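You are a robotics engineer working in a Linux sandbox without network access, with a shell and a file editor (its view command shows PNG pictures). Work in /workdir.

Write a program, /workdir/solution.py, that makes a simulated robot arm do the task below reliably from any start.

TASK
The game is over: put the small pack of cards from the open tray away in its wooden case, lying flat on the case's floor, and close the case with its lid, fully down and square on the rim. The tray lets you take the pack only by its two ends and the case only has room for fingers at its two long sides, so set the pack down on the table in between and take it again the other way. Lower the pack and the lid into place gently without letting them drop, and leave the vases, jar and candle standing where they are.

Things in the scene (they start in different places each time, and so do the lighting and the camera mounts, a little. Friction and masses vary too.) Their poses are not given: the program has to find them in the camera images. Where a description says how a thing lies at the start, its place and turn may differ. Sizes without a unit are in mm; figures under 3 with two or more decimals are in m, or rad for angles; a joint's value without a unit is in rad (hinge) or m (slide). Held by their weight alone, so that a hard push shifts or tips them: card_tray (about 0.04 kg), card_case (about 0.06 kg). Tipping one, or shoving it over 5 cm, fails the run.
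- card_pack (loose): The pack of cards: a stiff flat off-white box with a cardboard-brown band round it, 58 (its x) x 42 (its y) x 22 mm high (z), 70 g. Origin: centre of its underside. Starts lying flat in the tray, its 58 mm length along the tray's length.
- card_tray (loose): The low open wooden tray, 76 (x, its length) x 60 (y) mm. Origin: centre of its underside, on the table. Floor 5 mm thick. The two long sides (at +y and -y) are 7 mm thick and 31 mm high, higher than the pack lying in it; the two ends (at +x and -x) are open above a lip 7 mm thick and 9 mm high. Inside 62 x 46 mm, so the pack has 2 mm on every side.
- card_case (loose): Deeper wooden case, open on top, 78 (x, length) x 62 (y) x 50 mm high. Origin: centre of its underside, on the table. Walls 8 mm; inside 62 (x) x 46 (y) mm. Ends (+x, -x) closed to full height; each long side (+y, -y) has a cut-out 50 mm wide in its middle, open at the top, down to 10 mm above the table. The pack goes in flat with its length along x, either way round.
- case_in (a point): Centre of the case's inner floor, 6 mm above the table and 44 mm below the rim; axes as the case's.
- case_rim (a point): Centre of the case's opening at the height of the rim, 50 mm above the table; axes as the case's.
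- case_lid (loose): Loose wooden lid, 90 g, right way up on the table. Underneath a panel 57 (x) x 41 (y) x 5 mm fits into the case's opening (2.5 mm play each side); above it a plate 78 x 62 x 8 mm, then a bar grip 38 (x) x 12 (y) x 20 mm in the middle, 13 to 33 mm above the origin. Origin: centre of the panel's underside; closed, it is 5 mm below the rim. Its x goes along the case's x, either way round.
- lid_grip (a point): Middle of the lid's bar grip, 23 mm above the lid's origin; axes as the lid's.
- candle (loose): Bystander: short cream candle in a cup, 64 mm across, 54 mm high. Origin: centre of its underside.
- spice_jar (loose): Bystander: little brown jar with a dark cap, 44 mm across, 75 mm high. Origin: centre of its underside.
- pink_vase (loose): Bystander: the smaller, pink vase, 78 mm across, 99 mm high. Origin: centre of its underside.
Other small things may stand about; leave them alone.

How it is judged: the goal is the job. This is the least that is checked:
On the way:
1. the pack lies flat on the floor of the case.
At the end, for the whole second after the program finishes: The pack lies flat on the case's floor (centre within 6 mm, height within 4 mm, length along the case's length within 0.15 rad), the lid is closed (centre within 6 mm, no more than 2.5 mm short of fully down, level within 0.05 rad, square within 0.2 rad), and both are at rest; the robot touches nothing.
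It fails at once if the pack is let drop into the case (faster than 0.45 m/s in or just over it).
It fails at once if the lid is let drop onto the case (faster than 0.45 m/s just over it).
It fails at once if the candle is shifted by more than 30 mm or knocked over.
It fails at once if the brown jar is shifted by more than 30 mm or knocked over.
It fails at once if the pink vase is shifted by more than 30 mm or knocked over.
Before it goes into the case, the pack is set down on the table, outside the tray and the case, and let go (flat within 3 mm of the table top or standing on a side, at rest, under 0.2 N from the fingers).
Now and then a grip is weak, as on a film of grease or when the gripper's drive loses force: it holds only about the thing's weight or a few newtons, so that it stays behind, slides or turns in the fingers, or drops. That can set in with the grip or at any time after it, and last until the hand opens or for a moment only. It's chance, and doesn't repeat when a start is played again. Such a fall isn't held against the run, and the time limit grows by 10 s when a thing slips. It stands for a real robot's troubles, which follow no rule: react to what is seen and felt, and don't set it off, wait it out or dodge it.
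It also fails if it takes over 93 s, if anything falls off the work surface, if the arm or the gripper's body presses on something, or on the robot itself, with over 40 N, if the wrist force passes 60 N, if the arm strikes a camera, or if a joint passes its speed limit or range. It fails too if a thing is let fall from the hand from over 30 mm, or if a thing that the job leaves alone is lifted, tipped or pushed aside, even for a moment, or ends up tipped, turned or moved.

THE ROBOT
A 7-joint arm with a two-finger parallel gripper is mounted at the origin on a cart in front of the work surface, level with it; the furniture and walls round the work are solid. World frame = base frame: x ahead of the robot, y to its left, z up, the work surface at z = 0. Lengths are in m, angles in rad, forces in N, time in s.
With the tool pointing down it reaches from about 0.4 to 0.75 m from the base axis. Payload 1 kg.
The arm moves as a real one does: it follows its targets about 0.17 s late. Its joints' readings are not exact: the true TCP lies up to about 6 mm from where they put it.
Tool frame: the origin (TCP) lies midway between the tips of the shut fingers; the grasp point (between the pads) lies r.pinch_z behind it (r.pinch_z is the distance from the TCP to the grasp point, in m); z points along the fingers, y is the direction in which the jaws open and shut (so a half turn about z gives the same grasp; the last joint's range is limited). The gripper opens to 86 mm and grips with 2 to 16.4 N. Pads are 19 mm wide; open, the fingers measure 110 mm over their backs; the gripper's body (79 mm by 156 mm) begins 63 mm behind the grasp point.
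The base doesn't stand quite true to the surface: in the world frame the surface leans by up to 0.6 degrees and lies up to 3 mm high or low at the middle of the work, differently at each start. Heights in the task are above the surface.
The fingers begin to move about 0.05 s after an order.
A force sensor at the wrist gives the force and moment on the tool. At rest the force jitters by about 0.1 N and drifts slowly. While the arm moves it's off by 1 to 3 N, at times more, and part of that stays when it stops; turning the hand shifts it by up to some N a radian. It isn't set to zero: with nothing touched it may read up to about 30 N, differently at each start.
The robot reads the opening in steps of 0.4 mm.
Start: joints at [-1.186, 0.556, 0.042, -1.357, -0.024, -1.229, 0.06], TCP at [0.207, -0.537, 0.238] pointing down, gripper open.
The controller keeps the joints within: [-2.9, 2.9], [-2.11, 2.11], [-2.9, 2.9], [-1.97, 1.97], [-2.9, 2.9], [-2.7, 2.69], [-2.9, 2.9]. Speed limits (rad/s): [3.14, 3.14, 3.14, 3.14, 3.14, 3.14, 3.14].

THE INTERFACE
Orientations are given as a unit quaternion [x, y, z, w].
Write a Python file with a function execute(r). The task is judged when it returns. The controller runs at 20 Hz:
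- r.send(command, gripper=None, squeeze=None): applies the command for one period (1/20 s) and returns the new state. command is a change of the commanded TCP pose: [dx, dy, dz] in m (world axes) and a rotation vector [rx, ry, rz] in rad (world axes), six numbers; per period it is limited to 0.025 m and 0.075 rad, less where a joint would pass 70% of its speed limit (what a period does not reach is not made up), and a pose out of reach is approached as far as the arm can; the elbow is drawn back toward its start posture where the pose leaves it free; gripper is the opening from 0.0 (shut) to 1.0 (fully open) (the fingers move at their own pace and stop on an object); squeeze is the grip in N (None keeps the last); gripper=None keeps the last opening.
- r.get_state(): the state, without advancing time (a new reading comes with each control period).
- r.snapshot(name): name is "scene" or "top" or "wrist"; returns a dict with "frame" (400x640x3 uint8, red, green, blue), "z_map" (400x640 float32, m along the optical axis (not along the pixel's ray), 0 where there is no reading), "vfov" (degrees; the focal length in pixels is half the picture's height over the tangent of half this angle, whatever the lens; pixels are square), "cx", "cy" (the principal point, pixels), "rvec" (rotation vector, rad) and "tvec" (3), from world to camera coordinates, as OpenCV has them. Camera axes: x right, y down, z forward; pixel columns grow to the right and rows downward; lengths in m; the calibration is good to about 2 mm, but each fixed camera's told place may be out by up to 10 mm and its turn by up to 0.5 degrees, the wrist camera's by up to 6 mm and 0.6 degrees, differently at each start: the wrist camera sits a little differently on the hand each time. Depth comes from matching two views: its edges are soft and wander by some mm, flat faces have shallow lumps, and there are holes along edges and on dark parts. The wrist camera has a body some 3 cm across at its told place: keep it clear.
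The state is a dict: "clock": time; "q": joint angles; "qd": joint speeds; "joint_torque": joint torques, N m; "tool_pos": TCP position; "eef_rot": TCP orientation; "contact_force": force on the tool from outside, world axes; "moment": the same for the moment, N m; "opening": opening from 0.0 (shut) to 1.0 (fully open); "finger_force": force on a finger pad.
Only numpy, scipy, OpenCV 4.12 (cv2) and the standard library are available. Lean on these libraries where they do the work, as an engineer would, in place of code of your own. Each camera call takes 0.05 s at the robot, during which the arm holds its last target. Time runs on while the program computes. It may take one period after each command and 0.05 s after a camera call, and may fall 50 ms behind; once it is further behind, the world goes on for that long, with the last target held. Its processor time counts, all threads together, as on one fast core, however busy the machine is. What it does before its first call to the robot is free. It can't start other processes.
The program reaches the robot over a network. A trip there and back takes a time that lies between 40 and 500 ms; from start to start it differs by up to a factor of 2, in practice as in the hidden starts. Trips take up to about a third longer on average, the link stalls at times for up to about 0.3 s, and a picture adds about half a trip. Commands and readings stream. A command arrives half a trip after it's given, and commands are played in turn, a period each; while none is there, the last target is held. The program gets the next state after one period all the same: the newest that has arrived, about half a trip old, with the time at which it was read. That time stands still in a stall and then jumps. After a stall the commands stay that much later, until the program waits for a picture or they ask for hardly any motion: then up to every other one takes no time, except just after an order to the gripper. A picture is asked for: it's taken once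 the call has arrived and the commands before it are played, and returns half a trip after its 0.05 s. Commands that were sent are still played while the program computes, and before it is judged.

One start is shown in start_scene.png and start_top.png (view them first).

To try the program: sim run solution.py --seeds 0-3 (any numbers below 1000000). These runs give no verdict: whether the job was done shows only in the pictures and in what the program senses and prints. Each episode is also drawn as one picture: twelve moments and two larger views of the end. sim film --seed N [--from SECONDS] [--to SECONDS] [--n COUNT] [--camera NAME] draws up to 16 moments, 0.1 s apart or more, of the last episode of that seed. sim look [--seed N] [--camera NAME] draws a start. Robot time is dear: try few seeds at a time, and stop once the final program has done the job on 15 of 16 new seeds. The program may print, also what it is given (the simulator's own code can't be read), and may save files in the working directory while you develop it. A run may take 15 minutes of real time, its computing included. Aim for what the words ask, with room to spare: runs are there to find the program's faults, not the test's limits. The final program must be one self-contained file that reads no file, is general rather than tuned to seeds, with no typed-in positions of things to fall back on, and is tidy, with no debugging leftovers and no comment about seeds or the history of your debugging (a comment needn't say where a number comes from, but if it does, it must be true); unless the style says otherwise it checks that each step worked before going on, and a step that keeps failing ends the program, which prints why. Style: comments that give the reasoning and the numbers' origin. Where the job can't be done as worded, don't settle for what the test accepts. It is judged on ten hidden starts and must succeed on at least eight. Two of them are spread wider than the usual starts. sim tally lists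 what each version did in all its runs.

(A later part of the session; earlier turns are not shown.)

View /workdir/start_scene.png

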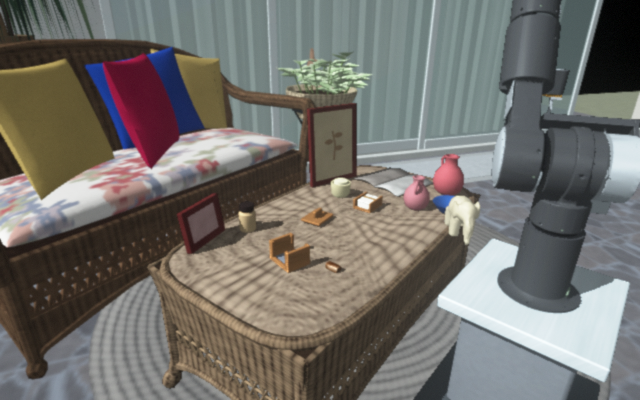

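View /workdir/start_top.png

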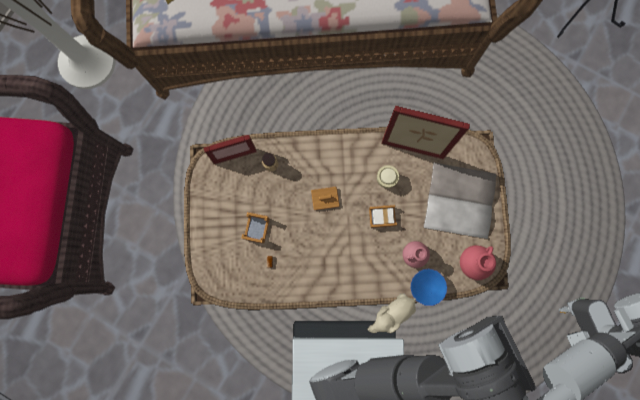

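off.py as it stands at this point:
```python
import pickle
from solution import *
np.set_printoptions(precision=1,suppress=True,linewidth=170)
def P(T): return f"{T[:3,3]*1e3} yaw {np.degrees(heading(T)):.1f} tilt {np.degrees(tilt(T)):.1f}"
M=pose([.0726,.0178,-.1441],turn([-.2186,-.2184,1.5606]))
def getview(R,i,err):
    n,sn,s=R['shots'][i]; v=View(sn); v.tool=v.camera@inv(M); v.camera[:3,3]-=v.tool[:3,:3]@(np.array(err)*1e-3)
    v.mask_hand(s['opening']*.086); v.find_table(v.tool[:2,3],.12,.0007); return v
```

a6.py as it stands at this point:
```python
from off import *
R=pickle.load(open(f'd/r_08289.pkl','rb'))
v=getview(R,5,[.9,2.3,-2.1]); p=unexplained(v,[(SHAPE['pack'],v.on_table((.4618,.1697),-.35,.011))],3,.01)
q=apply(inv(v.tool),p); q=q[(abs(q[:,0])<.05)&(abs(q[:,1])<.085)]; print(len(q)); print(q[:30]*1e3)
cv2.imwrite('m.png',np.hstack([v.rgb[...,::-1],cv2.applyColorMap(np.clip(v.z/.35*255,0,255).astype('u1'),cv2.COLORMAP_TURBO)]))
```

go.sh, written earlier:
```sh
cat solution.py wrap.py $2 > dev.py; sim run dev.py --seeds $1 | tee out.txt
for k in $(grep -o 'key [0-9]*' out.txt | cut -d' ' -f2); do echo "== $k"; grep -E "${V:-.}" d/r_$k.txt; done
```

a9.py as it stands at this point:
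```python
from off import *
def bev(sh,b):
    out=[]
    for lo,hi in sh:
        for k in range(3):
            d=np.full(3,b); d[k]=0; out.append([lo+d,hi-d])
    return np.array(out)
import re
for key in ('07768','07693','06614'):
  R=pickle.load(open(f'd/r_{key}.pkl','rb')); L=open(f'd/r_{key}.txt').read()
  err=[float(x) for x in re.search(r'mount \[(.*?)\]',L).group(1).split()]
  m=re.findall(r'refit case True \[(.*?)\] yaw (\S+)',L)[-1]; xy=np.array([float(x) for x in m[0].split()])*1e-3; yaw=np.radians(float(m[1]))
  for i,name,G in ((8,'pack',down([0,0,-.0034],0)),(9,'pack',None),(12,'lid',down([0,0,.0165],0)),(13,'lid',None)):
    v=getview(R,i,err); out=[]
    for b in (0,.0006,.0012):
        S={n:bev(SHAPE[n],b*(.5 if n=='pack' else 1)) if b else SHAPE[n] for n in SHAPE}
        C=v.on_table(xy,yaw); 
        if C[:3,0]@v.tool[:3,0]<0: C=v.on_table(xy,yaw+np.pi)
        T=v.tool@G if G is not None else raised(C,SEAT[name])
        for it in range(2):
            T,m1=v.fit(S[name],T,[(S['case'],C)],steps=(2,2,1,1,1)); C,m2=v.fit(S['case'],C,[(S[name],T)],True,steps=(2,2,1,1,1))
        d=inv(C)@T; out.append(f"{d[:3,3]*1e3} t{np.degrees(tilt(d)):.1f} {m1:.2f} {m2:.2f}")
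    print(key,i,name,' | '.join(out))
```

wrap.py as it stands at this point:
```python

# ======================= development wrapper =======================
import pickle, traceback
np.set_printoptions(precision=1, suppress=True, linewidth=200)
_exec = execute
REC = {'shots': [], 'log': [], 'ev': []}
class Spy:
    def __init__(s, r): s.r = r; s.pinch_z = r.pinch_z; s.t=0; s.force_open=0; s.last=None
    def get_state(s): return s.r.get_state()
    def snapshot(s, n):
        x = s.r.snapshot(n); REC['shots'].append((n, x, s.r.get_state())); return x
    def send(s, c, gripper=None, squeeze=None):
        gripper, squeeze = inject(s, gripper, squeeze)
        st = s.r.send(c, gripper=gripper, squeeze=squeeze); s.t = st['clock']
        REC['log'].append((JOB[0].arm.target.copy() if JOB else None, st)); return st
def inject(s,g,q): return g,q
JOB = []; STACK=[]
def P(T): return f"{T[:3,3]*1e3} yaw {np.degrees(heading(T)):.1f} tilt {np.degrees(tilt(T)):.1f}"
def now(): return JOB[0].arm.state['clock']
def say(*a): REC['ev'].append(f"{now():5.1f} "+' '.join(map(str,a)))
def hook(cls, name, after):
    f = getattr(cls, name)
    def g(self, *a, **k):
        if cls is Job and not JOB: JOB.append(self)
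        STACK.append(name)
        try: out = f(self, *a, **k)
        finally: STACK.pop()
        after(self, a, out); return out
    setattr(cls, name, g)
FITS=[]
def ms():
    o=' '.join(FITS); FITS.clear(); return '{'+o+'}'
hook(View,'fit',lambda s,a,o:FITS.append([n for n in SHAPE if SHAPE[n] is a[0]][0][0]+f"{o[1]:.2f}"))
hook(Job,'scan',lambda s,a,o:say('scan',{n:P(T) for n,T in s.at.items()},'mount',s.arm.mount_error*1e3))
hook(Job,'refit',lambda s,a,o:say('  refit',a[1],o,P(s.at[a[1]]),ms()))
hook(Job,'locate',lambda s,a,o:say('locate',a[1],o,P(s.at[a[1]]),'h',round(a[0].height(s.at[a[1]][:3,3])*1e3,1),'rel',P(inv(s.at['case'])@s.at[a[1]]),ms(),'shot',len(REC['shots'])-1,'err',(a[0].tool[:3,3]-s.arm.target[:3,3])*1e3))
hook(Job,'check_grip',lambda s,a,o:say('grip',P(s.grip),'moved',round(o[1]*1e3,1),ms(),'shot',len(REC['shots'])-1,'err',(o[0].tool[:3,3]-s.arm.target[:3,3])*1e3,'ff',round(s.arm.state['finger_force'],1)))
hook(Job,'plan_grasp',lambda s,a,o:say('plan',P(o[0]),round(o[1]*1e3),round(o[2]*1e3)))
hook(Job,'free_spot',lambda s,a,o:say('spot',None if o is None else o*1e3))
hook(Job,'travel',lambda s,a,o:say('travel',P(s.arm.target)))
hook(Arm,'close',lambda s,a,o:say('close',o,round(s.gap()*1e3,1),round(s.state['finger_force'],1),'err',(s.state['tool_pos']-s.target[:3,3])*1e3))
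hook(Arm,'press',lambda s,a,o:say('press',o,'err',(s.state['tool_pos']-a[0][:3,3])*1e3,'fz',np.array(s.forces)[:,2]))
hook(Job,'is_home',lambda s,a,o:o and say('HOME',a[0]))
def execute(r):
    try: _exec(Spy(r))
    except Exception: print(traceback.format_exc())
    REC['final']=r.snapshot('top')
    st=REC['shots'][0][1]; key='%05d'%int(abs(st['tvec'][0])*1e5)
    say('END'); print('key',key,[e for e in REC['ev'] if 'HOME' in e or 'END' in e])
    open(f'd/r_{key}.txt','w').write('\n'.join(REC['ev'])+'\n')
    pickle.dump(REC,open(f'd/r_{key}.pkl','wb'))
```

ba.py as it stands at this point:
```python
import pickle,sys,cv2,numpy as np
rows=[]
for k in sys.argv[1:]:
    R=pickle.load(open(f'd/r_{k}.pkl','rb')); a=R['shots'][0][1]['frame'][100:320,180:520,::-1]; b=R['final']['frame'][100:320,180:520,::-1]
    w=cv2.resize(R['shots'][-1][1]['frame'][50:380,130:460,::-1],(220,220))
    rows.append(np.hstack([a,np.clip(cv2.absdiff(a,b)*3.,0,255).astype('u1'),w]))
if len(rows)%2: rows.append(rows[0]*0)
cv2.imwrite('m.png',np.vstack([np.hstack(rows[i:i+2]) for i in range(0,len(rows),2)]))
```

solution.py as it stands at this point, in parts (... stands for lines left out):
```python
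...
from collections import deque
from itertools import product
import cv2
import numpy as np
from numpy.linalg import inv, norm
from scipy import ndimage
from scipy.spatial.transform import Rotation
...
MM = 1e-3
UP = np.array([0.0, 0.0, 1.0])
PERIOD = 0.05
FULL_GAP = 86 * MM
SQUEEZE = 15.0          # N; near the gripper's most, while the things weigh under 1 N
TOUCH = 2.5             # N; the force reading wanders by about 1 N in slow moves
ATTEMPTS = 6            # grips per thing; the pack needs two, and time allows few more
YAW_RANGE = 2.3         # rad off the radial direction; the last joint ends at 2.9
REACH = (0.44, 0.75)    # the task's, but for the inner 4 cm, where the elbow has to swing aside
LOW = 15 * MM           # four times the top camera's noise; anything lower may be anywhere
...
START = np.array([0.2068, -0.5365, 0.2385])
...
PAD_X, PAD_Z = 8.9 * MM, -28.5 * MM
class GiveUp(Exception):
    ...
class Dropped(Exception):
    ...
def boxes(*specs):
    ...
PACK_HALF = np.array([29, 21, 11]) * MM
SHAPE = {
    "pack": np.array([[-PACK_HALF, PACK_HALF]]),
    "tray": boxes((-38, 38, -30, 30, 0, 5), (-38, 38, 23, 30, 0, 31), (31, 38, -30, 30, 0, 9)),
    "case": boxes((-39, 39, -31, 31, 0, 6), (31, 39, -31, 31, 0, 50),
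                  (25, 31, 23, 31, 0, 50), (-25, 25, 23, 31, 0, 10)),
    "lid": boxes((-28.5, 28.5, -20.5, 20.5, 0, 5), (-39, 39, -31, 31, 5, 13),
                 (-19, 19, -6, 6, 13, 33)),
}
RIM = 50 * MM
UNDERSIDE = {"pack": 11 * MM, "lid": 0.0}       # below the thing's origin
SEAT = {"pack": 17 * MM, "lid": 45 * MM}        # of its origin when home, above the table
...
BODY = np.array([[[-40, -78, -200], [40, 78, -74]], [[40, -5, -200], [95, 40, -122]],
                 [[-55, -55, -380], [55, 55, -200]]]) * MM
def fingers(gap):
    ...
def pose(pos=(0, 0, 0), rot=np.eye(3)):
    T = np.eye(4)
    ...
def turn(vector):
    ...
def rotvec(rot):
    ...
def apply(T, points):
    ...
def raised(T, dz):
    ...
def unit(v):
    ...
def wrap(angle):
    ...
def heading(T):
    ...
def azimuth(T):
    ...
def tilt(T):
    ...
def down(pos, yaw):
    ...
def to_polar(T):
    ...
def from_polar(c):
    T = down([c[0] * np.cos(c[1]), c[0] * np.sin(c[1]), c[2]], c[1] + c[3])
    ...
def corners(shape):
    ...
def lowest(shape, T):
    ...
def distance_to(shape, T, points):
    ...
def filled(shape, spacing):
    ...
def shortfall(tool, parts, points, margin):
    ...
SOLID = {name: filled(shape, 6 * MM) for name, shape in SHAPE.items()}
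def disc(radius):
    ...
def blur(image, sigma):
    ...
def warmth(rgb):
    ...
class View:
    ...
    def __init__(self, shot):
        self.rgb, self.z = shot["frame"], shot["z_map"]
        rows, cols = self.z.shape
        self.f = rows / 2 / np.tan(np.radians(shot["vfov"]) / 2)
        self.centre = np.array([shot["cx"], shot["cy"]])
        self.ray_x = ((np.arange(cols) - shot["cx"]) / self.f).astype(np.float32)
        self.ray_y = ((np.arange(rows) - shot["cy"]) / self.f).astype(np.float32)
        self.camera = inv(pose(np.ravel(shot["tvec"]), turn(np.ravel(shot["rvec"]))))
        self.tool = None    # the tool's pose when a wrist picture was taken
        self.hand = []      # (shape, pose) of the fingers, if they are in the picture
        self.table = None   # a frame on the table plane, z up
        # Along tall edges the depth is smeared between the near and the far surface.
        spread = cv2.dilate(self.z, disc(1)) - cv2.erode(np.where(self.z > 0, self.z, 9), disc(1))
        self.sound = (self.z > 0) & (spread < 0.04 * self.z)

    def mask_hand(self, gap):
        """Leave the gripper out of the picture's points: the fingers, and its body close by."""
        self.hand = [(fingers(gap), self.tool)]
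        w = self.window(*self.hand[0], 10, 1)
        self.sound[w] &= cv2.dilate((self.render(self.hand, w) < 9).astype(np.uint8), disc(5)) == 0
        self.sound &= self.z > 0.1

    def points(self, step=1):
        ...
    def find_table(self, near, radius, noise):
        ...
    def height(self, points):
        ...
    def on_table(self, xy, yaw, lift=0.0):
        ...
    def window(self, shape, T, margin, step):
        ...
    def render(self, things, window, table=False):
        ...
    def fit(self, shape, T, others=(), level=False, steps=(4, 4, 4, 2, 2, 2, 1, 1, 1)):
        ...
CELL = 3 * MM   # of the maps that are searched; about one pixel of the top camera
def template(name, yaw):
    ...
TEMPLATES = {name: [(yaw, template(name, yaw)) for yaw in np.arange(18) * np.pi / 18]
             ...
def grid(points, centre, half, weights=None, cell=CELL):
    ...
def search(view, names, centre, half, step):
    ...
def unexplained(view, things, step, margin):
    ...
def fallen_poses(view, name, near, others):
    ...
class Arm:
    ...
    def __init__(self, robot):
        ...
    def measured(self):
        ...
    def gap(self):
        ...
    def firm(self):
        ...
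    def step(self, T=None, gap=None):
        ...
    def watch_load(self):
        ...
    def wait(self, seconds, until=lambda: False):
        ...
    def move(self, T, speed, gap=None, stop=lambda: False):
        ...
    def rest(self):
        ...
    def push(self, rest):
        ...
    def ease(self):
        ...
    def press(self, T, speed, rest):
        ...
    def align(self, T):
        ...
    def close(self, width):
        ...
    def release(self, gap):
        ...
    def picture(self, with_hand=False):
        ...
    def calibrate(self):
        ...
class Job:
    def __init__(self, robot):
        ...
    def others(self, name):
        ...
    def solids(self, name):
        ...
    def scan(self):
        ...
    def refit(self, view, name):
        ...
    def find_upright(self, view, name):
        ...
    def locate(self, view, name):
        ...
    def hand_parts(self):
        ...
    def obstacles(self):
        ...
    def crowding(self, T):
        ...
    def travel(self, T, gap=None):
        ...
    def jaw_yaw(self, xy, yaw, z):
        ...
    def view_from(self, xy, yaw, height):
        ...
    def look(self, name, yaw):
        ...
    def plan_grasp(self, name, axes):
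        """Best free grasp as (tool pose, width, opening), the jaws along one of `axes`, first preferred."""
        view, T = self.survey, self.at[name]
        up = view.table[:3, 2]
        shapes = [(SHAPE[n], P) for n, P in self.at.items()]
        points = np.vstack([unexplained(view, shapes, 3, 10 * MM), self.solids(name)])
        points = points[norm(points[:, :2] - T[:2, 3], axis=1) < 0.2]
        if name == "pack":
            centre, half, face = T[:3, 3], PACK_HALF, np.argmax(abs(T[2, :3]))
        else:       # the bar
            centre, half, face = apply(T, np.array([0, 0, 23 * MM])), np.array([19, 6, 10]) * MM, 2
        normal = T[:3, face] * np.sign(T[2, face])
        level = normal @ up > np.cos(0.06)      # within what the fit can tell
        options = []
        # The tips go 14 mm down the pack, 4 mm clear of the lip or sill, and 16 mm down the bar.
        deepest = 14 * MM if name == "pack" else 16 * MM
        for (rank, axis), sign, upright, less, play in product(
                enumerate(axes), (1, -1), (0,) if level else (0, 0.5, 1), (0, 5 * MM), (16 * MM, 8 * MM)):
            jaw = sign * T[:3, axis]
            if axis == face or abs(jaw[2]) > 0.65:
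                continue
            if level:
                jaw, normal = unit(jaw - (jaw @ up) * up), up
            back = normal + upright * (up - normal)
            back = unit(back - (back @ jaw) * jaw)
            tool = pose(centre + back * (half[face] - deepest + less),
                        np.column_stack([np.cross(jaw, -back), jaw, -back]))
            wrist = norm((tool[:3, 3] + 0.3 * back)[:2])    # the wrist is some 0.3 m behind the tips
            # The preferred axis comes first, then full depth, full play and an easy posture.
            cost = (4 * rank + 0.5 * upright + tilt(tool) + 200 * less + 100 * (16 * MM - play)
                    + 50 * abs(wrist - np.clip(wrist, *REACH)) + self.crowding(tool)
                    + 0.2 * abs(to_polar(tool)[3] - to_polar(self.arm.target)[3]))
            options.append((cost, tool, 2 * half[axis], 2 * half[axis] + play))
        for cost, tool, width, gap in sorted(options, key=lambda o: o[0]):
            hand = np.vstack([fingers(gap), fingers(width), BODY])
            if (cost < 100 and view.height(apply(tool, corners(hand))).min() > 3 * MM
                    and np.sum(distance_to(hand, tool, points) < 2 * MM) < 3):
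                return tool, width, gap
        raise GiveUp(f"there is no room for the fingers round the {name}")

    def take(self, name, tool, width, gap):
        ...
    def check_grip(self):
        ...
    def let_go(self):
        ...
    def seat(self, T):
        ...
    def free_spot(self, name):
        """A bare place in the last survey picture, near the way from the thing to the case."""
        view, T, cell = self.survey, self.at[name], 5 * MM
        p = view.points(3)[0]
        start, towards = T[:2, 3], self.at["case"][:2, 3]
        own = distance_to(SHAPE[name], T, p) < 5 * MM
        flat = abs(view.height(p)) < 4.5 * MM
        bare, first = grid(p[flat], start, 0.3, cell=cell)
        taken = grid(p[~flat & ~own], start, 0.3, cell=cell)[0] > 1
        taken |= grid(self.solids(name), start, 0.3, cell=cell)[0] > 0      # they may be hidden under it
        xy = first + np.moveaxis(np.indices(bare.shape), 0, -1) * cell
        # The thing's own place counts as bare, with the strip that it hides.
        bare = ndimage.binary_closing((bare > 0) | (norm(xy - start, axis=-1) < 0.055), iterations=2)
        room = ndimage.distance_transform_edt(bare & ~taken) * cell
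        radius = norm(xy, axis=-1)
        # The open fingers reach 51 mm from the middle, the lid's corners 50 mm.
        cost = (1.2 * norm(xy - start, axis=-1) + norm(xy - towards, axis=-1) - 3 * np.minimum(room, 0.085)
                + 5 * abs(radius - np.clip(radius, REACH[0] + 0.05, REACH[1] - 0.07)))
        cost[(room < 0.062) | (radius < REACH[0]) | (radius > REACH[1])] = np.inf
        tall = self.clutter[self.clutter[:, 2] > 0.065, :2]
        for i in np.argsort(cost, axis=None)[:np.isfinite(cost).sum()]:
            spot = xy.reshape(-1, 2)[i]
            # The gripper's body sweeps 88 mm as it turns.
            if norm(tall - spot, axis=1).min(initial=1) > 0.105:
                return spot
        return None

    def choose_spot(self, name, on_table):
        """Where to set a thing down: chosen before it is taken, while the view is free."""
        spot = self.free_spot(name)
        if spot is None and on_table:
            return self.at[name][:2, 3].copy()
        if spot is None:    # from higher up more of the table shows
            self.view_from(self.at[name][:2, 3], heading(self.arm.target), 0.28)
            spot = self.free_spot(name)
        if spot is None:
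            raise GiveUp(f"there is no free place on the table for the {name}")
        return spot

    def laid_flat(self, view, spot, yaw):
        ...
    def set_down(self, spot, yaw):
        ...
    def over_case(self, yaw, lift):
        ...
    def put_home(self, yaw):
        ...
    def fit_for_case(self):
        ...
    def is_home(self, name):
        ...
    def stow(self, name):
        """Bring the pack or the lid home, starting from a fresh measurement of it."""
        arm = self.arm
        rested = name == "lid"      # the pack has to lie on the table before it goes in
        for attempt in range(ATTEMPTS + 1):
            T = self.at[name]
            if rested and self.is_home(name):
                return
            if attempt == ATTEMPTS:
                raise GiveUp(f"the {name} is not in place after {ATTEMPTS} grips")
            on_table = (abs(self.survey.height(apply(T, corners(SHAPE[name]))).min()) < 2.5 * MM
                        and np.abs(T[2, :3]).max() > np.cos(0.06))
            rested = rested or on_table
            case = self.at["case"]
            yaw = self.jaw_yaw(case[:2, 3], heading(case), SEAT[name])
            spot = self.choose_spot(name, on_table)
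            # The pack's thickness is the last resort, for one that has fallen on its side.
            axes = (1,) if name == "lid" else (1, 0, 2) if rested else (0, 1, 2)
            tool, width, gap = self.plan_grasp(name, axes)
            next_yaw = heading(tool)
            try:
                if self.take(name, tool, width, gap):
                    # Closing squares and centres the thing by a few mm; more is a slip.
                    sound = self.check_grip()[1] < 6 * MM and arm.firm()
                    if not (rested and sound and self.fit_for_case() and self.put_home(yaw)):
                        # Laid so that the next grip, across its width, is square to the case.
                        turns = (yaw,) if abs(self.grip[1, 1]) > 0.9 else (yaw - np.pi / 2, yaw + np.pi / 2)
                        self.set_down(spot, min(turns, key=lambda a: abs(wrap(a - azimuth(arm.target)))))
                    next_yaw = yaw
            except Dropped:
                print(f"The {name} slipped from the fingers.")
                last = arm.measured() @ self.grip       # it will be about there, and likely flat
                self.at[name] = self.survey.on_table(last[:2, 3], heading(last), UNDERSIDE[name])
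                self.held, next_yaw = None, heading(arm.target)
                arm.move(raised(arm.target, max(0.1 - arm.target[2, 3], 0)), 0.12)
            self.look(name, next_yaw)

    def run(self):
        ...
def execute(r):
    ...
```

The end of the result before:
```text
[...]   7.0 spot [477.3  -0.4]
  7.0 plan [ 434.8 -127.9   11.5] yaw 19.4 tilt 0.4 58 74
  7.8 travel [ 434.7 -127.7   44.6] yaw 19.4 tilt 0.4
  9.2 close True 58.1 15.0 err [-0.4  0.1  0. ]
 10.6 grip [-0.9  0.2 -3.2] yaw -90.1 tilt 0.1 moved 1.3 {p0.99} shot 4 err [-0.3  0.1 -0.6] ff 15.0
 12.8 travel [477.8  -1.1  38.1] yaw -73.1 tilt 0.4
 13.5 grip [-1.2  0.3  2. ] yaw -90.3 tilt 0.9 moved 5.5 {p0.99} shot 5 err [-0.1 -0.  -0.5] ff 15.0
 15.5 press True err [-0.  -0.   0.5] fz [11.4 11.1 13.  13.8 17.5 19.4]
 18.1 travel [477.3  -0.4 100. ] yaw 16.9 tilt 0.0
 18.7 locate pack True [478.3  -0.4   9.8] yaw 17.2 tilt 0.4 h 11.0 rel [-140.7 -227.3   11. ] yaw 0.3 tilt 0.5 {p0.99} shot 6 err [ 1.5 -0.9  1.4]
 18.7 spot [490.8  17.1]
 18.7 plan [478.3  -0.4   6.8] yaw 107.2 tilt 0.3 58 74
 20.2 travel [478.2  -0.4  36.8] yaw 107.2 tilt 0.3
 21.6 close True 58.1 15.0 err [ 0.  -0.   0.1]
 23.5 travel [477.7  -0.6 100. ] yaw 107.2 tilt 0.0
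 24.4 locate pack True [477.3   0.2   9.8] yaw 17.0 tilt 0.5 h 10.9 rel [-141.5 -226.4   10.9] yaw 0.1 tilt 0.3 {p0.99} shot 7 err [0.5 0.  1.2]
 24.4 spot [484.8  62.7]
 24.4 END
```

```bash
cd /workdir; grep -o 'mount.*' d/r_05453.txt; cat > a6.py <<'E'
from off import *
import re
R=pickle.load(open(f'd/r_05453.pkl','rb')); err=[float(x) for x in re.search(r'mount \[(.*?)\]',open('d/r_05453.txt').read()).group(1).split()]
ims=[]
for i in (6,7):
  v=getview(R,i,err); T=v.on_table((.4783,-.0004),.3,.011); p=unexplained(v,[(SHAPE['pack'],T)],3,.01)
  q=apply(inv(v.tool),p); k=(abs(q[:,0])<.1)&(abs(q[:,1])<.085); print(k.sum()); print(q[k][::max(1,k.sum()//12)]*1e3)
  c=apply(inv(v.camera),p[k]); uv=c[:,:2]/c[:,2:]*v.f+v.centre
  im=cv2.applyColorMap(np.clip(v.z/.35*255,0,255).astype('u1'),cv2.COLORMAP_TURBO); rgb=v.rgb[...,::-1].copy(); rgb[~v.sound]//=2
  for a in uv: cv2.circle(rgb,tuple(a.astype(int)),2,(0,0,255))
  ims.append(np.hstack([rgb,im]))
cv2.imwrite('m.png',np.vstack(ims))
E
python3 a6.py
```

View /workdir/m.png

```text
mount [-4.1 -0.7  3. ]
15
[[ 99.8  81.7  64. ]
 [ 99.3  81.9  60.2]
 [ 99.1  82.6  57.8]
 [ 99.   83.7  56.7]
 [ 99.7  82.5  76.7]
 [ 99.5  83.4  74.4]
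 [ 99.1  83.9  71. ]
 [ 98.8  84.3  67.5]
 [ 98.2  84.   61.8]
 [ 97.9  84.7  59.5]
 [ -1.8  67.9 -57.9]
 [ -1.9  68.8 -57.7]
 [ -2.7  70.1 -56.8]
 [ -1.7  72.6 -57.9]
 [ -2.   73.6 -57.6]]
461
[[-68.2 -61.4  98.4]
 [-72.2 -64.4  93.6]
 [-81.4 -82.6  97.4]
 [-70.  -54.5  73.2]
 [-92.2 -79.1  95.9]
 [-80.2 -53.3  72.4]
 [-99.5  27.7  86.3]
 [-98.5  37.2  78.9]
 [-96.8  36.6  70.9]
 [-97.8  36.4  66.7]
 [-98.4  37.9  62.1]
 [-99.8  10.6  56.2]
 [ -0.1  70.7 -59.8]]
```

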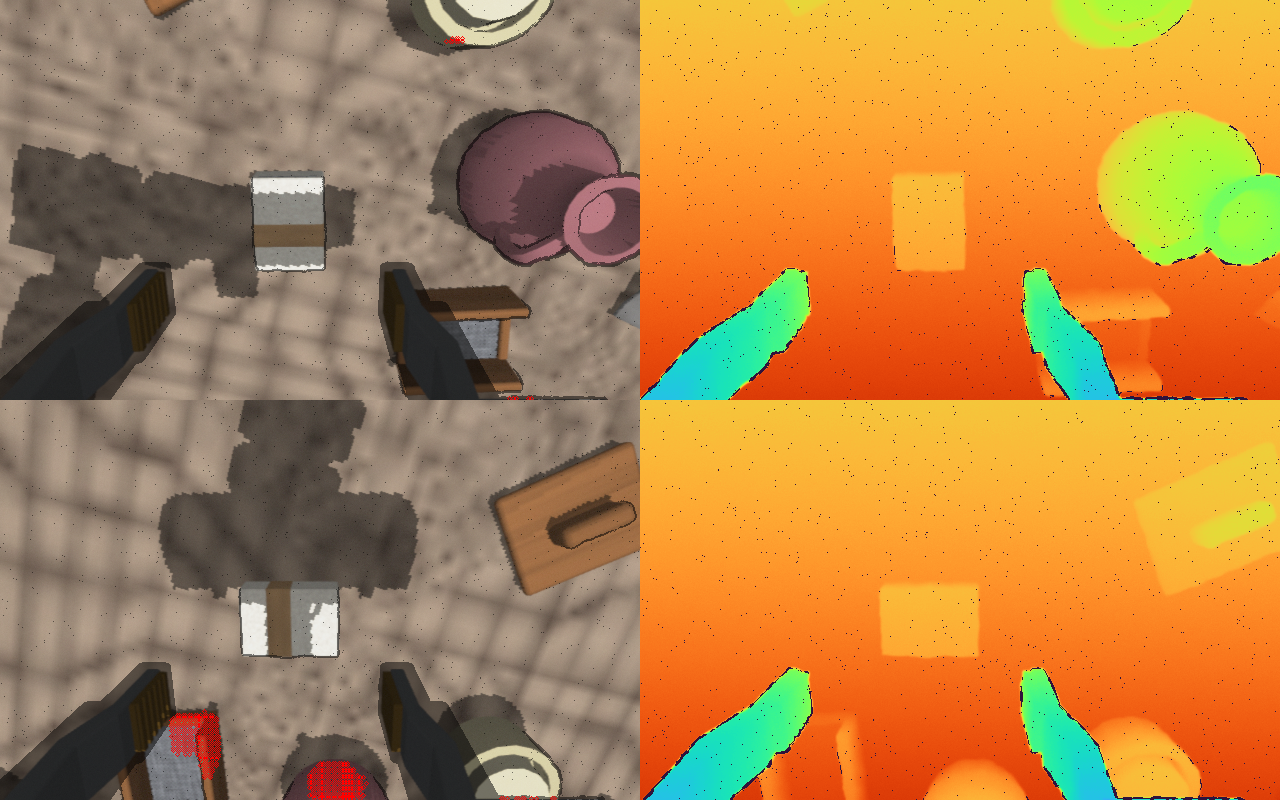

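```bash
cd /workdir; python3 - <<'E'
s=open('solution.py').read()
def rep(a,b):
    global s
    assert a in s,a
    s=s.replace(a,b)
rep('''        """Leave the gripper out of the picture's points: the fingers, and its body close by."""''','''        """Leave the gripper out of the picture's points."""''')
rep('''        self.sound &= self.z > 0.1
''','''        # Depending on the camera's mount, the fingers' slide shows along the bottom edge.
        self.sound[-40:] = False
        self.sound &= self.z > 0.12     # nothing else comes so close to the camera
''')
rep('''        self.sound = (self.z > 0) & (spread < 0.04 * self.z)
''','''        self.sound = (cv2.erode(self.z, disc(1)) > 0) & (spread < 0.04 * self.z)
''')
rep('''        # Along tall edges the depth is smeared between the near and the far surface.
        spread = cv2.dilate(self.z, disc(1)) - cv2.erode(np.where(self.z > 0, self.z, 9), disc(1))
        self.sound = (cv2.erode(self.z, disc(1)) > 0) & (spread < 0.04 * self.z)
''','''        # Along tall edges the depth is smeared between the near and the far surface, or
        # missing; a hole counts as such a jump too.
        spread = cv2.morphologyEx(self.z, cv2.MORPH_GRADIENT, disc(1))
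        self.sound = spread < 0.04 * self.z
''')
rep('''        """Best free grasp as (tool pose, width, opening), the jaws along one of `axes`, first preferred."""''','''        """Best free grasp as (tool pose, width, opening), or None; the jaws go along one of `axes`."""''')
rep('''        raise GiveUp(f"there is no room for the fingers round the {name}")
''','''        return None

    def choose_grasp(self, name, rested):
        """The pack is taken by its ends until it has rested on the table, then across its width."""
        # Its thickness is the last resort, for a pack that has fallen on its side.
        axes = (1,) if name == "lid" else (1, 0, 2) if rested else (0, 1, 2)
        grasp = self.plan_grasp(name, axes[:1])
        if grasp is None:   # stray depth readings can pass for an obstacle, but not in two views
            self.locate(self.view_from(self.at[name][:2, 3], heading(self.arm.target), 0.16), name)
            grasp = self.plan_grasp(name, axes)
        if grasp is None:
            raise GiveUp(f"there is no room for the fingers round the {name}")
        return grasp
''')
rep("stray depth readings can pass for an obstacle, but not in two views","stray depth readings can pass for an obstacle, so ask a second view")
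rep('''            # The pack's thickness is the last resort, for one that has fallen on its side.
            axes = (1,) if name == "lid" else (1, 0, 2) if rested else (0, 1, 2)
            tool, width, gap = self.plan_grasp(name, axes)
''','''            tool, width, gap = self.choose_grasp(name, rested)
''')
open('solution.py','w').write(s)
s=open('wrap.py').read()
s=s.replace("say('plan',P(o[0]),round(o[1]*1e3),round(o[2]*1e3))","say('plan',o and (P(o[0]),round(o[1]*1e3),round(o[2]*1e3)))")
open('wrap.py','w').write(s)
E
cat > a6.py <<'E'
from off import *
import re,glob
c,h=np.array([.56,0]),np.array([.3,.55])
for f in sorted(glob.glob('d/r_*.pkl')):
  R=pickle.load(open(f,'rb')); err=[float(x) for x in re.search(r'mount \[(.*?)\]',open(f[:-3]+'txt').read()).group(1).split()]
  out=[]
  for i,(n,sn,s) in enumerate(R['shots']):
    if i<2 or s['opening']<.95: continue
    v=getview(R,i,err); q=apply(inv(v.tool),v.points(1)[0]); out.append(int(((abs(q[:,0])<.06)&(abs(q[:,1])<.085)&(q[:,2]<0)).sum()))
  v=View(R['shots'][0][1]); v.find_table(c,.3,.003); F=search(v,TEMPLATES,c,h,1)
  a=Arm.__new__(Arm); v=View(R['shots'][1][1]); v.tool=v.camera@inv(M); a.picture=lambda with_hand: v; a.calibrate()
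  print(f[-9:],out,[round(float(x[1]),2) for x in F.values()],err,a.mount_error*1e3)
E
python3 a6.py
```

```text
05412.pkl [0, 0, 0, 0, 0, 0] [0.23, 0.21, 0.03] [3.9, 5.4, -0.9] [ 3.7  5.6 -0.9]
05453.pkl [0, 0, 0, 0] [0.15, 0.32, 0.08] [-4.1, -0.7, 3.0] [-4.2 -0.5  3. ]
05574.pkl [0, 0, 0, 0, 0, 0, 0] [0.23, 0.23, 0.06] [-2.2, 2.4, -1.1] [-2.3  2.5 -1. ]
05577.pkl [0, 0, 0, 0, 0] [0.21, 0.23, 0.03] [0.2, 3.8, -3.8] [ 0.1  3.9 -3.8]
05787.pkl [0, 0, 0, 0, 0, 0] [0.17, 0.28, 0.07] [-2.9, 2.2, -2.3] [-3.   2.1 -2.3]
06357.pkl [0, 0, 0, 0, 0] [0.21, 0.2, 0.08] [0.0, 0.6, -0.7] [-0.   0.5 -0.6]
06614.pkl [0, 0, 0, 0, 0, 0] [0.19, 0.21, 0.08] [2.2, 1.7, -3.1] [ 2.1  1.7 -3. ]
07160.pkl [0, 0, 0, 0, 0, 0] [0.26, 0.28, 0.09] [-0.7, 1.2, -1.2] [-0.8  1.3 -1.2]
07693.pkl [0, 0, 0, 0, 0, 0] [0.18, 0.18, 0.07] [-4.4, 3.6, 2.7] [-4.5  3.7  2.7]
07768.pkl [0, 0, 0, 0, 0, 0] [0.15, 0.18, 0.04] [-3.3, -1.7, 3.7] [-3.4 -1.6  3.7]
07906.pkl [0, 0, 0, 0, 0, 0, 0, 0, 0, 0] [0.21, 0.16, 0.05] [-2.7, 1.3, -2.3] [-2.8  1.3 -2.3]
08282.pkl [0, 0, 0, 0, 0] [0.25, 0.22, 0.08] [-0.8, 0.1, -1.0] [-1.   0.1 -0.8]
08289.pkl [0, 0, 0, 0, 0] [0.18, 0.19, 0.05] [0.9, 2.3, -2.1] [ 0.8  2.4 -2.1]
08698.pkl [0, 0, 0, 0, 0, 0] [0.19, 0.19, 0.06] [2.3, 2.4, 6.6] [2.2 2.3 6.6]
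08893.pkl [0, 0, 0, 0, 0] [0.25, 0.23, 0.09] [5.0, 3.6, 2.5] [4.8 3.7 2.6]
09101.pkl [0, 0, 0, 0, 0, 0] [0.23, 0.18, 0.09] [-2.2, -1.9, -0.2] [-2.2 -1.8 -0.1]
09129.pkl [0, 0, 0, 0, 0] [0.19, 0.24, 0.06] [1.3, 2.3, 5.0] [1.3 2.2 5. ]
09323.pkl [0, 0, 0, 0, 0, 0, 0] [0.19, 0.14, 0.03] [1.3, -2.9, -3.2] [ 1.2 -3.1 -3.2]
09369.pkl [0, 0, 0, 0, 0, 0] [0.22, 0.17, 0.09] [0.4, 4.7, -0.9] [ 0.3  4.6 -0.9]
09810.pkl [0, 0, 0, 0, 0, 0] [0.24, 0.29, 0.09] [-3.9, 2.8, 1.4] [-4.   3.   1.4]
09857.pkl [0, 0, 0, 0, 0, 0, 0, 0, 0] [0.23, 0.16, 0.04] [4.2, 1.2, -3.3] [ 4.   1.1 -3.3]
10027.pkl [0, 0, 0, 0, 0, 0, 0, 0, 0, 0] [0.2, 0.3, 0.07] [-2.5, 3.6, -0.3] [-2.5  3.6 -0.2]
10238.pkl [0, 0, 0, 0, 0, 0] [0.19, 0.19, 0.04] [0.4, 5.1, -2.3] [ 0.4  5.1 -2.3]
11791.pkl [0, 0, 0, 0, 0, 0, 0] [0.2, 0.23, 0.03] [2.6, 1.0, 5.9] [2.5 1.2 5.9]
```

```bash
cd /workdir; sed -i 's|# nothing else comes so close to the camera|# anything else so near is tall, and on the clutter map|' solution.py; md5sum solution.py; sim run solution.py --seeds 202 | grep -v drawn; sim run solution.py --seeds 300-307 | tee f1.txt | grep -v drawn
```

```text
6d0f2f45d7814f7dd3e8476e07b93aa9  solution.py
seed 202: ran (45.11 s, 0.68 s of it while the program computed)
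  peaks (forces smoothed over 0.04 s; joint_speed as a share of its limit): {'wrist_N': 15.48, 'joint_speed': 0.42}
  printed:
    Done: the pack is in the case and the lid is closed.
1 run
seed 300: ran (45.62 s, 0.57 s of it while the program computed)
  peaks (forces smoothed over 0.04 s; joint_speed as a share of its limit): {'wrist_N': 6.34, 'joint_speed': 0.41}
  printed:
    Done: the pack is in the case and the lid is closed.
seed 301: ran (43.61 s, 0.72 s of it while the program computed)
  peaks (forces smoothed over 0.04 s; joint_speed as a share of its limit): {'wrist_N': 5.99, 'joint_speed': 0.37}
  printed:
    Done: the pack is in the case and the lid is closed.
seed 302: ran (53.63 s, 0.57 s of it while the program computed)
  peaks (forces smoothed over 0.04 s; joint_speed as a share of its limit): {'wrist_N': 10.38, 'joint_speed': 0.41}
  printed:
    The pack slipped from the fingers.
    Done: the pack is in the case and the lid is closed.
seed 303: ran (45.95 s, 0.57 s of it while the program computed)
  peaks (forces smoothed over 0.04 s; joint_speed as a share of its limit): {'wrist_N': 7.36, 'joint_speed': 0.5}
  printed:
    The lid slipped from the fingers.
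    Done: the pack is in the case and the lid is closed.
seed 304: ran (42.95 s, 0.44 s of it while the program computed)
  peaks (forces smoothed over 0.04 s; joint_speed as a share of its limit): {'wrist_N': 4.38, 'joint_speed': 0.41}
  printed:
    Done: the pack is in the case and the lid is closed.
seed 305: ran (48.83 s, 0.63 s of it while the program computed)
  peaks (forces smoothed over 0.04 s; joint_speed as a share of its limit): {'wrist_N': 8.14, 'joint_speed': 0.47}
  printed:
    The lid slipped from the fingers.
    Done: the pack is in the case and the lid is closed.
seed 306: ran (53.08 s, 1.03 s of it while the program computed)
  peaks (forces smoothed over 0.04 s; joint_speed as a share of its limit): {'wrist_N': 5.79, 'joint_speed': 0.43}
  printed:
    The pack slipped from the fingers.
    The pack slipped from the fingers.
    Done: the pack is in the case and the lid is closed.
seed 307: ran (42.35 s, 0.76 s of it while the program computed)
  peaks (forces smoothed over 0.04 s; joint_speed as a share of its limit): {'wrist_N': 16.84, 'joint_speed': 0.48}
  printed:
    Done: the pack is in the case and the lid is closed.
8 run
```

```bash
cd /workdir; sim run solution.py --seeds 308-315 | tee f2.txt | grep -v drawn; python3 -c "
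import cv2,numpy as np
fs=[l.split()[-1] for f in ('f1.txt','f2.txt') for l in open(f) if 'drawn' in l]
ims=[]
for f in fs:
    i=cv2.imread(f); a=cv2.resize(i[745:1075,130:460],(220,220)); b=cv2.resize(i[780:1040,720:1120],(338,220)); x=np.hstack([a,b]); cv2.putText(x,f[-7:-4],(4,16),0,.6,(255,255,255),2); ims.append(x)
cv2.imwrite('m.png',np.vstack([np.hstack(ims[i:i+4]) for i in range(0,16,4)]))"
```

View /workdir/m.png

```text
seed 308: ran (45.73 s, 0.52 s of it while the program computed)
  peaks (forces smoothed over 0.04 s; joint_speed as a share of its limit): {'wrist_N': 7.24, 'joint_speed': 0.42}
  printed:
    Done: the pack is in the case and the lid is closed.
seed 309: ran (44.21 s, 0.73 s of it while the program computed)
  peaks (forces smoothed over 0.04 s; joint_speed as a share of its limit): {'wrist_N': 10.28, 'joint_speed': 0.43}
  printed:
    Done: the pack is in the case and the lid is closed.
seed 310: ran (44.38 s, 0.77 s of it while the program computed)
  peaks (forces smoothed over 0.04 s; joint_speed as a share of its limit): {'wrist_N': 14.2, 'joint_speed': 0.4}
  printed:
    Done: the pack is in the case and the lid is closed.
seed 311: ran (43.21 s, 0.78 s of it while the program computed)
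  peaks (forces smoothed over 0.04 s; joint_speed as a share of its limit): {'wrist_N': 6.47, 'joint_speed': 0.42}
  printed:
    Done: the pack is in the case and the lid is closed.
seed 312: ran (48.63 s, 0.59 s of it while the program computed)
  peaks (forces smoothed over 0.04 s; joint_speed as a share of its limit): {'wrist_N': 8.95, 'joint_speed': 0.4}
  printed:
    The lid slipped from the fingers.
    Done: the pack is in the case and the lid is closed.
seed 313: ran (47.9 s, 0.88 s of it while the program computed)
  peaks (forces smoothed over 0.04 s; joint_speed as a share of its limit): {'wrist_N': 12.99, 'joint_speed': 0.37}
  printed:
    The lid slipped from the fingers.
    Done: the pack is in the case and the lid is closed.
seed 314: ran (49.17 s, 0.74 s of it while the program computed)
  peaks (forces smoothed over 0.04 s; joint_speed as a share of its limit): {'wrist_N': 6.9, 'joint_speed': 0.38}
  printed:
    The lid slipped from the fingers.
    Done: the pack is in the case and the lid is closed.
seed 315: ran (8.86 s, 0.67 s of it while the program computed)
  peaks (forces smoothed over 0.04 s; joint_speed as a share of its limit): {'wrist_N': 1.85, 'joint_speed': 0.26}
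  printed:
    Stopped: there is no room for the fingers round the pack.
8 run
```

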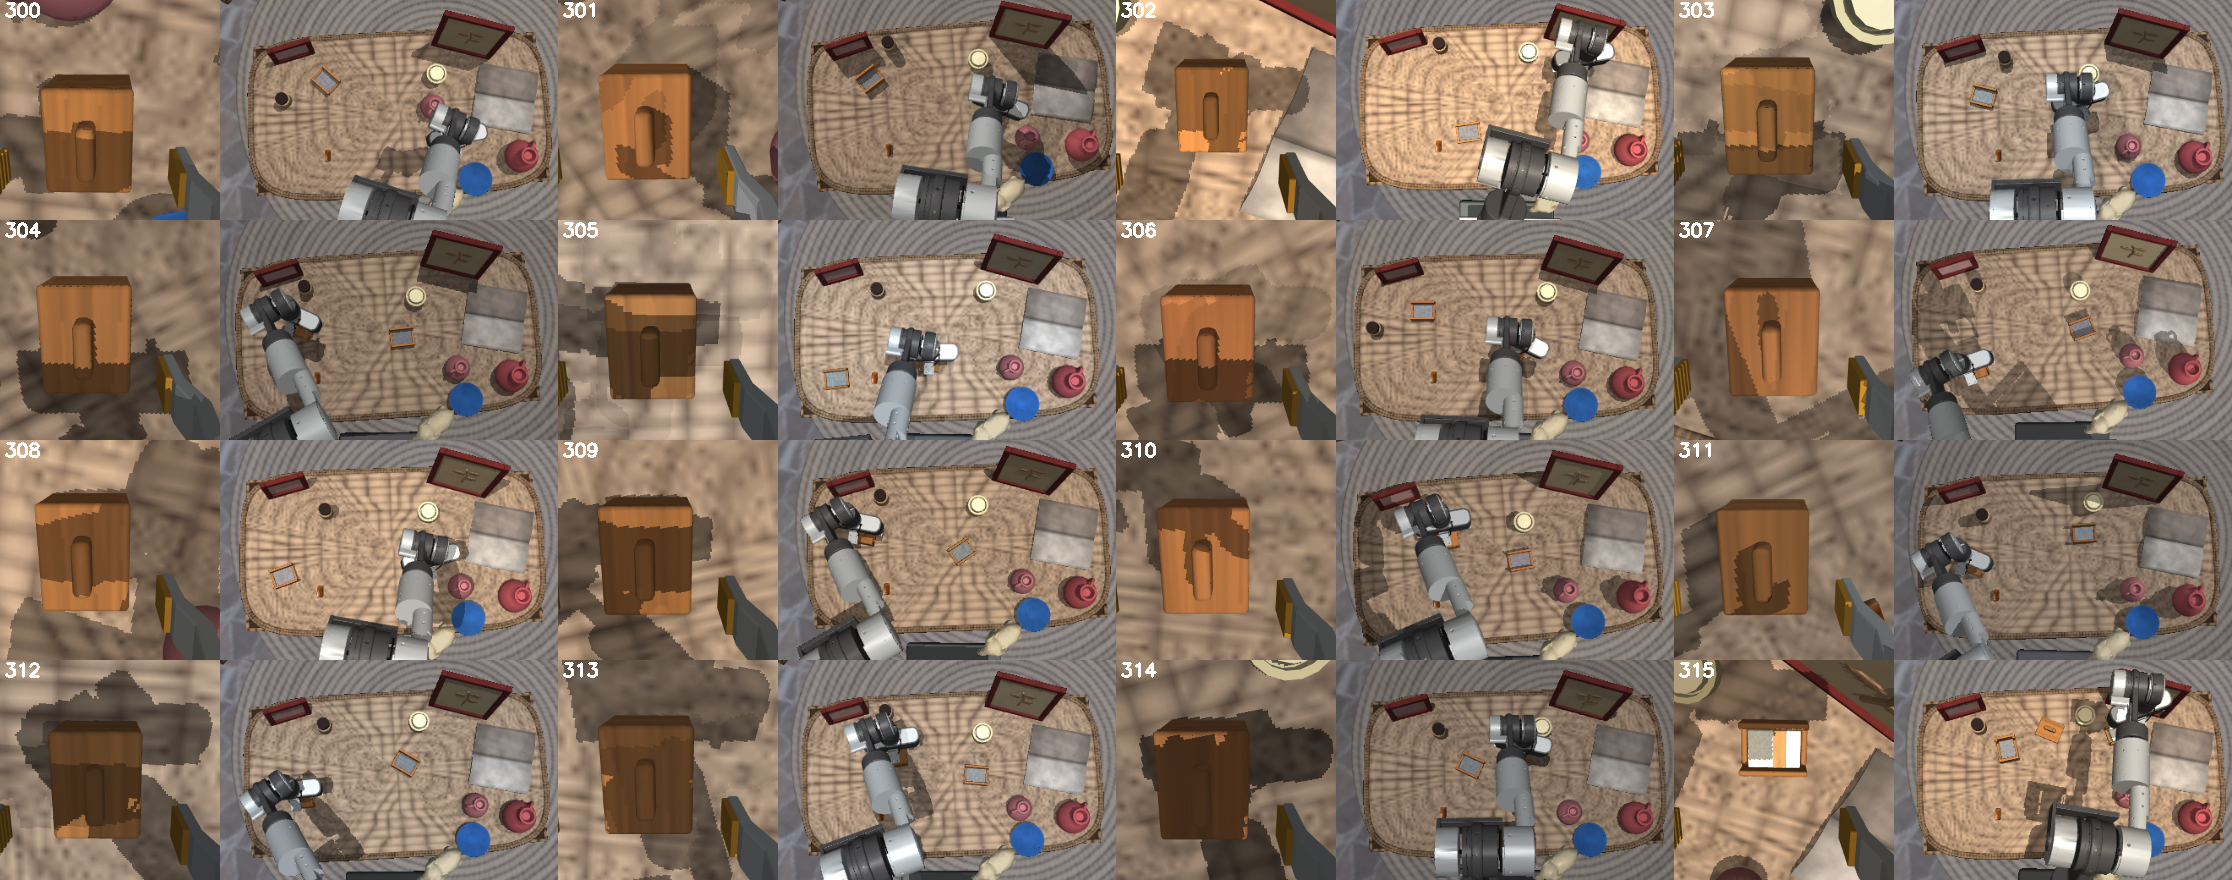

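```bash
cd /workdir; sim look --seed 315 --camera top; sim look --seed 302 --camera top; sim tally; md5sum solution.py; ls pics/film_*_315.png pics/film_*_302.png
```

```text
picture: /workdir/pics/look_40.png
picture: /workdir/pics/look_41.png
versions 1-8: 17 runs
version 9, dev.py: 4 runs, on seeds 9-12; peak wrist force 13 N, highest fall 0 mm, largest shift of a thing to be left alone 4 mm
version 10, dev.py: 1 runs, on seeds 13; peak wrist force 14 N, highest fall 11 mm, largest shift of a thing to be left alone 1 mm
version 11, dev.py: 1 runs, on seeds 14; peak wrist force 8 N, highest fall 12 mm, largest shift of a thing to be left alone 0 mm
version 12, dev.py: 1 runs, on seeds 15; peak wrist force 8 N, highest fall 11 mm, largest shift of a thing to be left alone 3 mm
version 13, dev.py: 1 runs, on seeds 16; peak wrist force 24 N, highest fall 19 mm, largest shift of a thing to be left alone 4 mm
version 14, dev.py: 1 runs, on seeds 17; peak wrist force 13 N, highest fall 11 mm, largest shift of a thing to be left alone 0 mm
version 15, dev.py: 1 runs, on seeds 17; peak wrist force 15 N, highest fall 8 mm, largest shift of a thing to be left alone 0 mm
version 16, dev.py: 1 runs, on seeds 16; peak wrist force 7 N, highest fall 30 mm, largest shift of a thing to be left alone 5 mm
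version 17, dev.py: 6 runs, on seeds 101-102,110,117,121,123; peak wrist force 15 N, highest fall 8 mm, largest shift of a thing to be left alone 2 mm
version 18, solution.py: 8 runs, on seeds 200-207; peak wrist force 16 N, highest fall 0 mm, largest shift of a thing to be left alone 3 mm
version 19, dev.py: 1 runs, on seeds 202; peak wrist force 16 N, highest fall 0 mm, largest shift of a thing to be left alone 2 mm
version 20, solution.py as it stands: 17 runs, on seeds 202,300-315; peak wrist force 17 N, highest fall 0 mm, largest shift of a thing to be left alone 3 mm
6d0f2f45d7814f7dd3e8476e07b93aa9  solution.py
pics/film_52_302.png
pics/film_60_315.png
```

```bash
cd /workdir; cat > a11.py <<'E'
from off import *
import re,glob
# tray pose in every later empty-hand wrist view that shows it, against the first measurement
for k in ('09369','07768','07693','06614','09323','07906','05453','05574','11791','05787','08698','05412','07160'):
  L=open(f'd/r_{k}.txt').read(); R=pickle.load(open(f'd/r_{k}.pkl','rb'))
  err=[float(x) for x in re.search(r'mount \[(.*?)\]',L).group(1).split()]
  m=re.findall(r'refit tray True \[(.*?)\] yaw (\S+)',L)[1]; xy=np.array([float(x) for x in m[0].split()])*1e-3; o=[]
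  for i,(n,sn,s) in enumerate(R['shots']):
    if i<5: continue
    v=getview(R,i,err); T,mt=v.fit(SHAPE['tray'],v.on_table(xy,np.radians(float(m[1]))),level=True)
    if mt>.88: o.append(round(float(norm(T[:2,3]-xy[:2])*1e3),1))
  print(k,o)
E
python3 a11.py; python3 -c "
import cv2,numpy as np
a=[cv2.resize(cv2.imread(f'pics/look_{i}.png')[90:320,180:520],None,fx=2,fy=2) for i in (40,41)]
b=[cv2.resize(cv2.imread(f'pics/film_{f}.png')[675:1125,:600],(680,510)) for f in ('60_315','52_302')]
cv2.imwrite('m.png',np.vstack([np.hstack(a),np.hstack(b)]))"
```

View /workdir/m.png

```text
09369 [6.4, 4.1, 4.5, 4.3, 4.7]
07768 [4.5, 4.7]
07693 [3.6, 3.6]
06614 [0.3, 1.3, 2.7]
09323 [2.9, 2.9, 2.7, 2.7, 2.8, 3.1, 4.0, 3.2]
07906 [5.1, 5.3, 5.1, 4.7, 4.8, 4.9, 4.7, 4.8, 5.4, 4.8, 6.2, 4.3, 5.1, 4.9]
05453 [3.5, 3.8, 3.1]
05574 [1.2, 1.3, 1.1, 1.3, 1.4]
11791 []
05787 [1.8, 2.3]
08698 [2.1, 2.2, 1.8, 2.9, 1.9]
05412 [1.9, 1.5, 1.6]
07160 [2.1, 0.9, 1.3]
```

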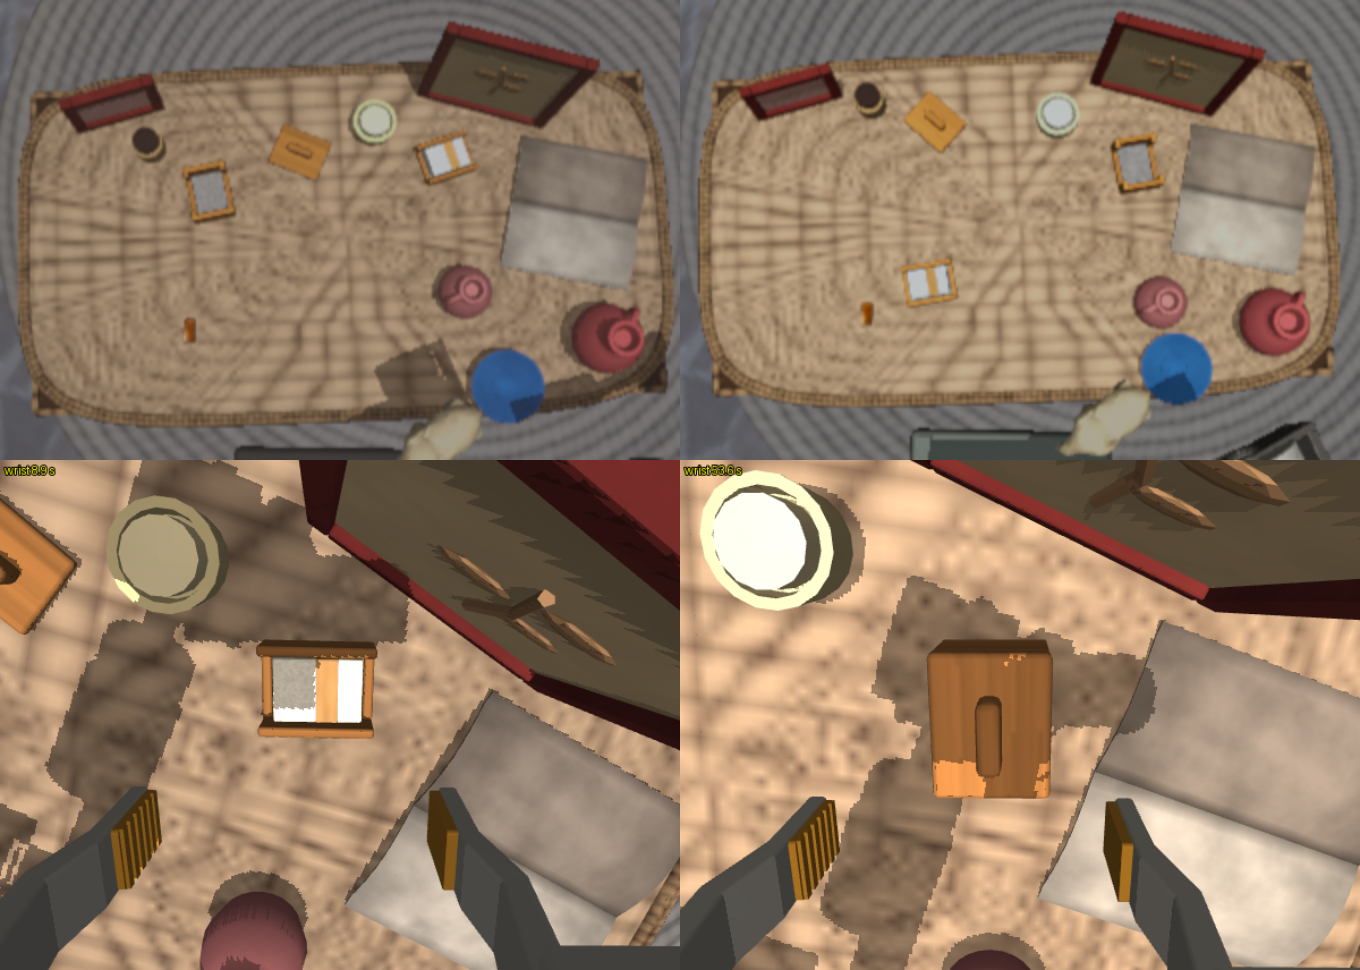

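```bash
cd /workdir; mkdir -p /tmp/scratch; mv a*.py ba.py dev.py i[123].py inj.py off.py part1.py probe.py u.py wrap.py go.sh *.txt m.png m2.png d /tmp/scratch/; rm -rf __pycache__; ls; md5sum solution.py
```

```text
pics
solution.py
start_scene.png
start_top.png
6d0f2f45d7814f7dd3e8476e07b93aa9  solution.py
```

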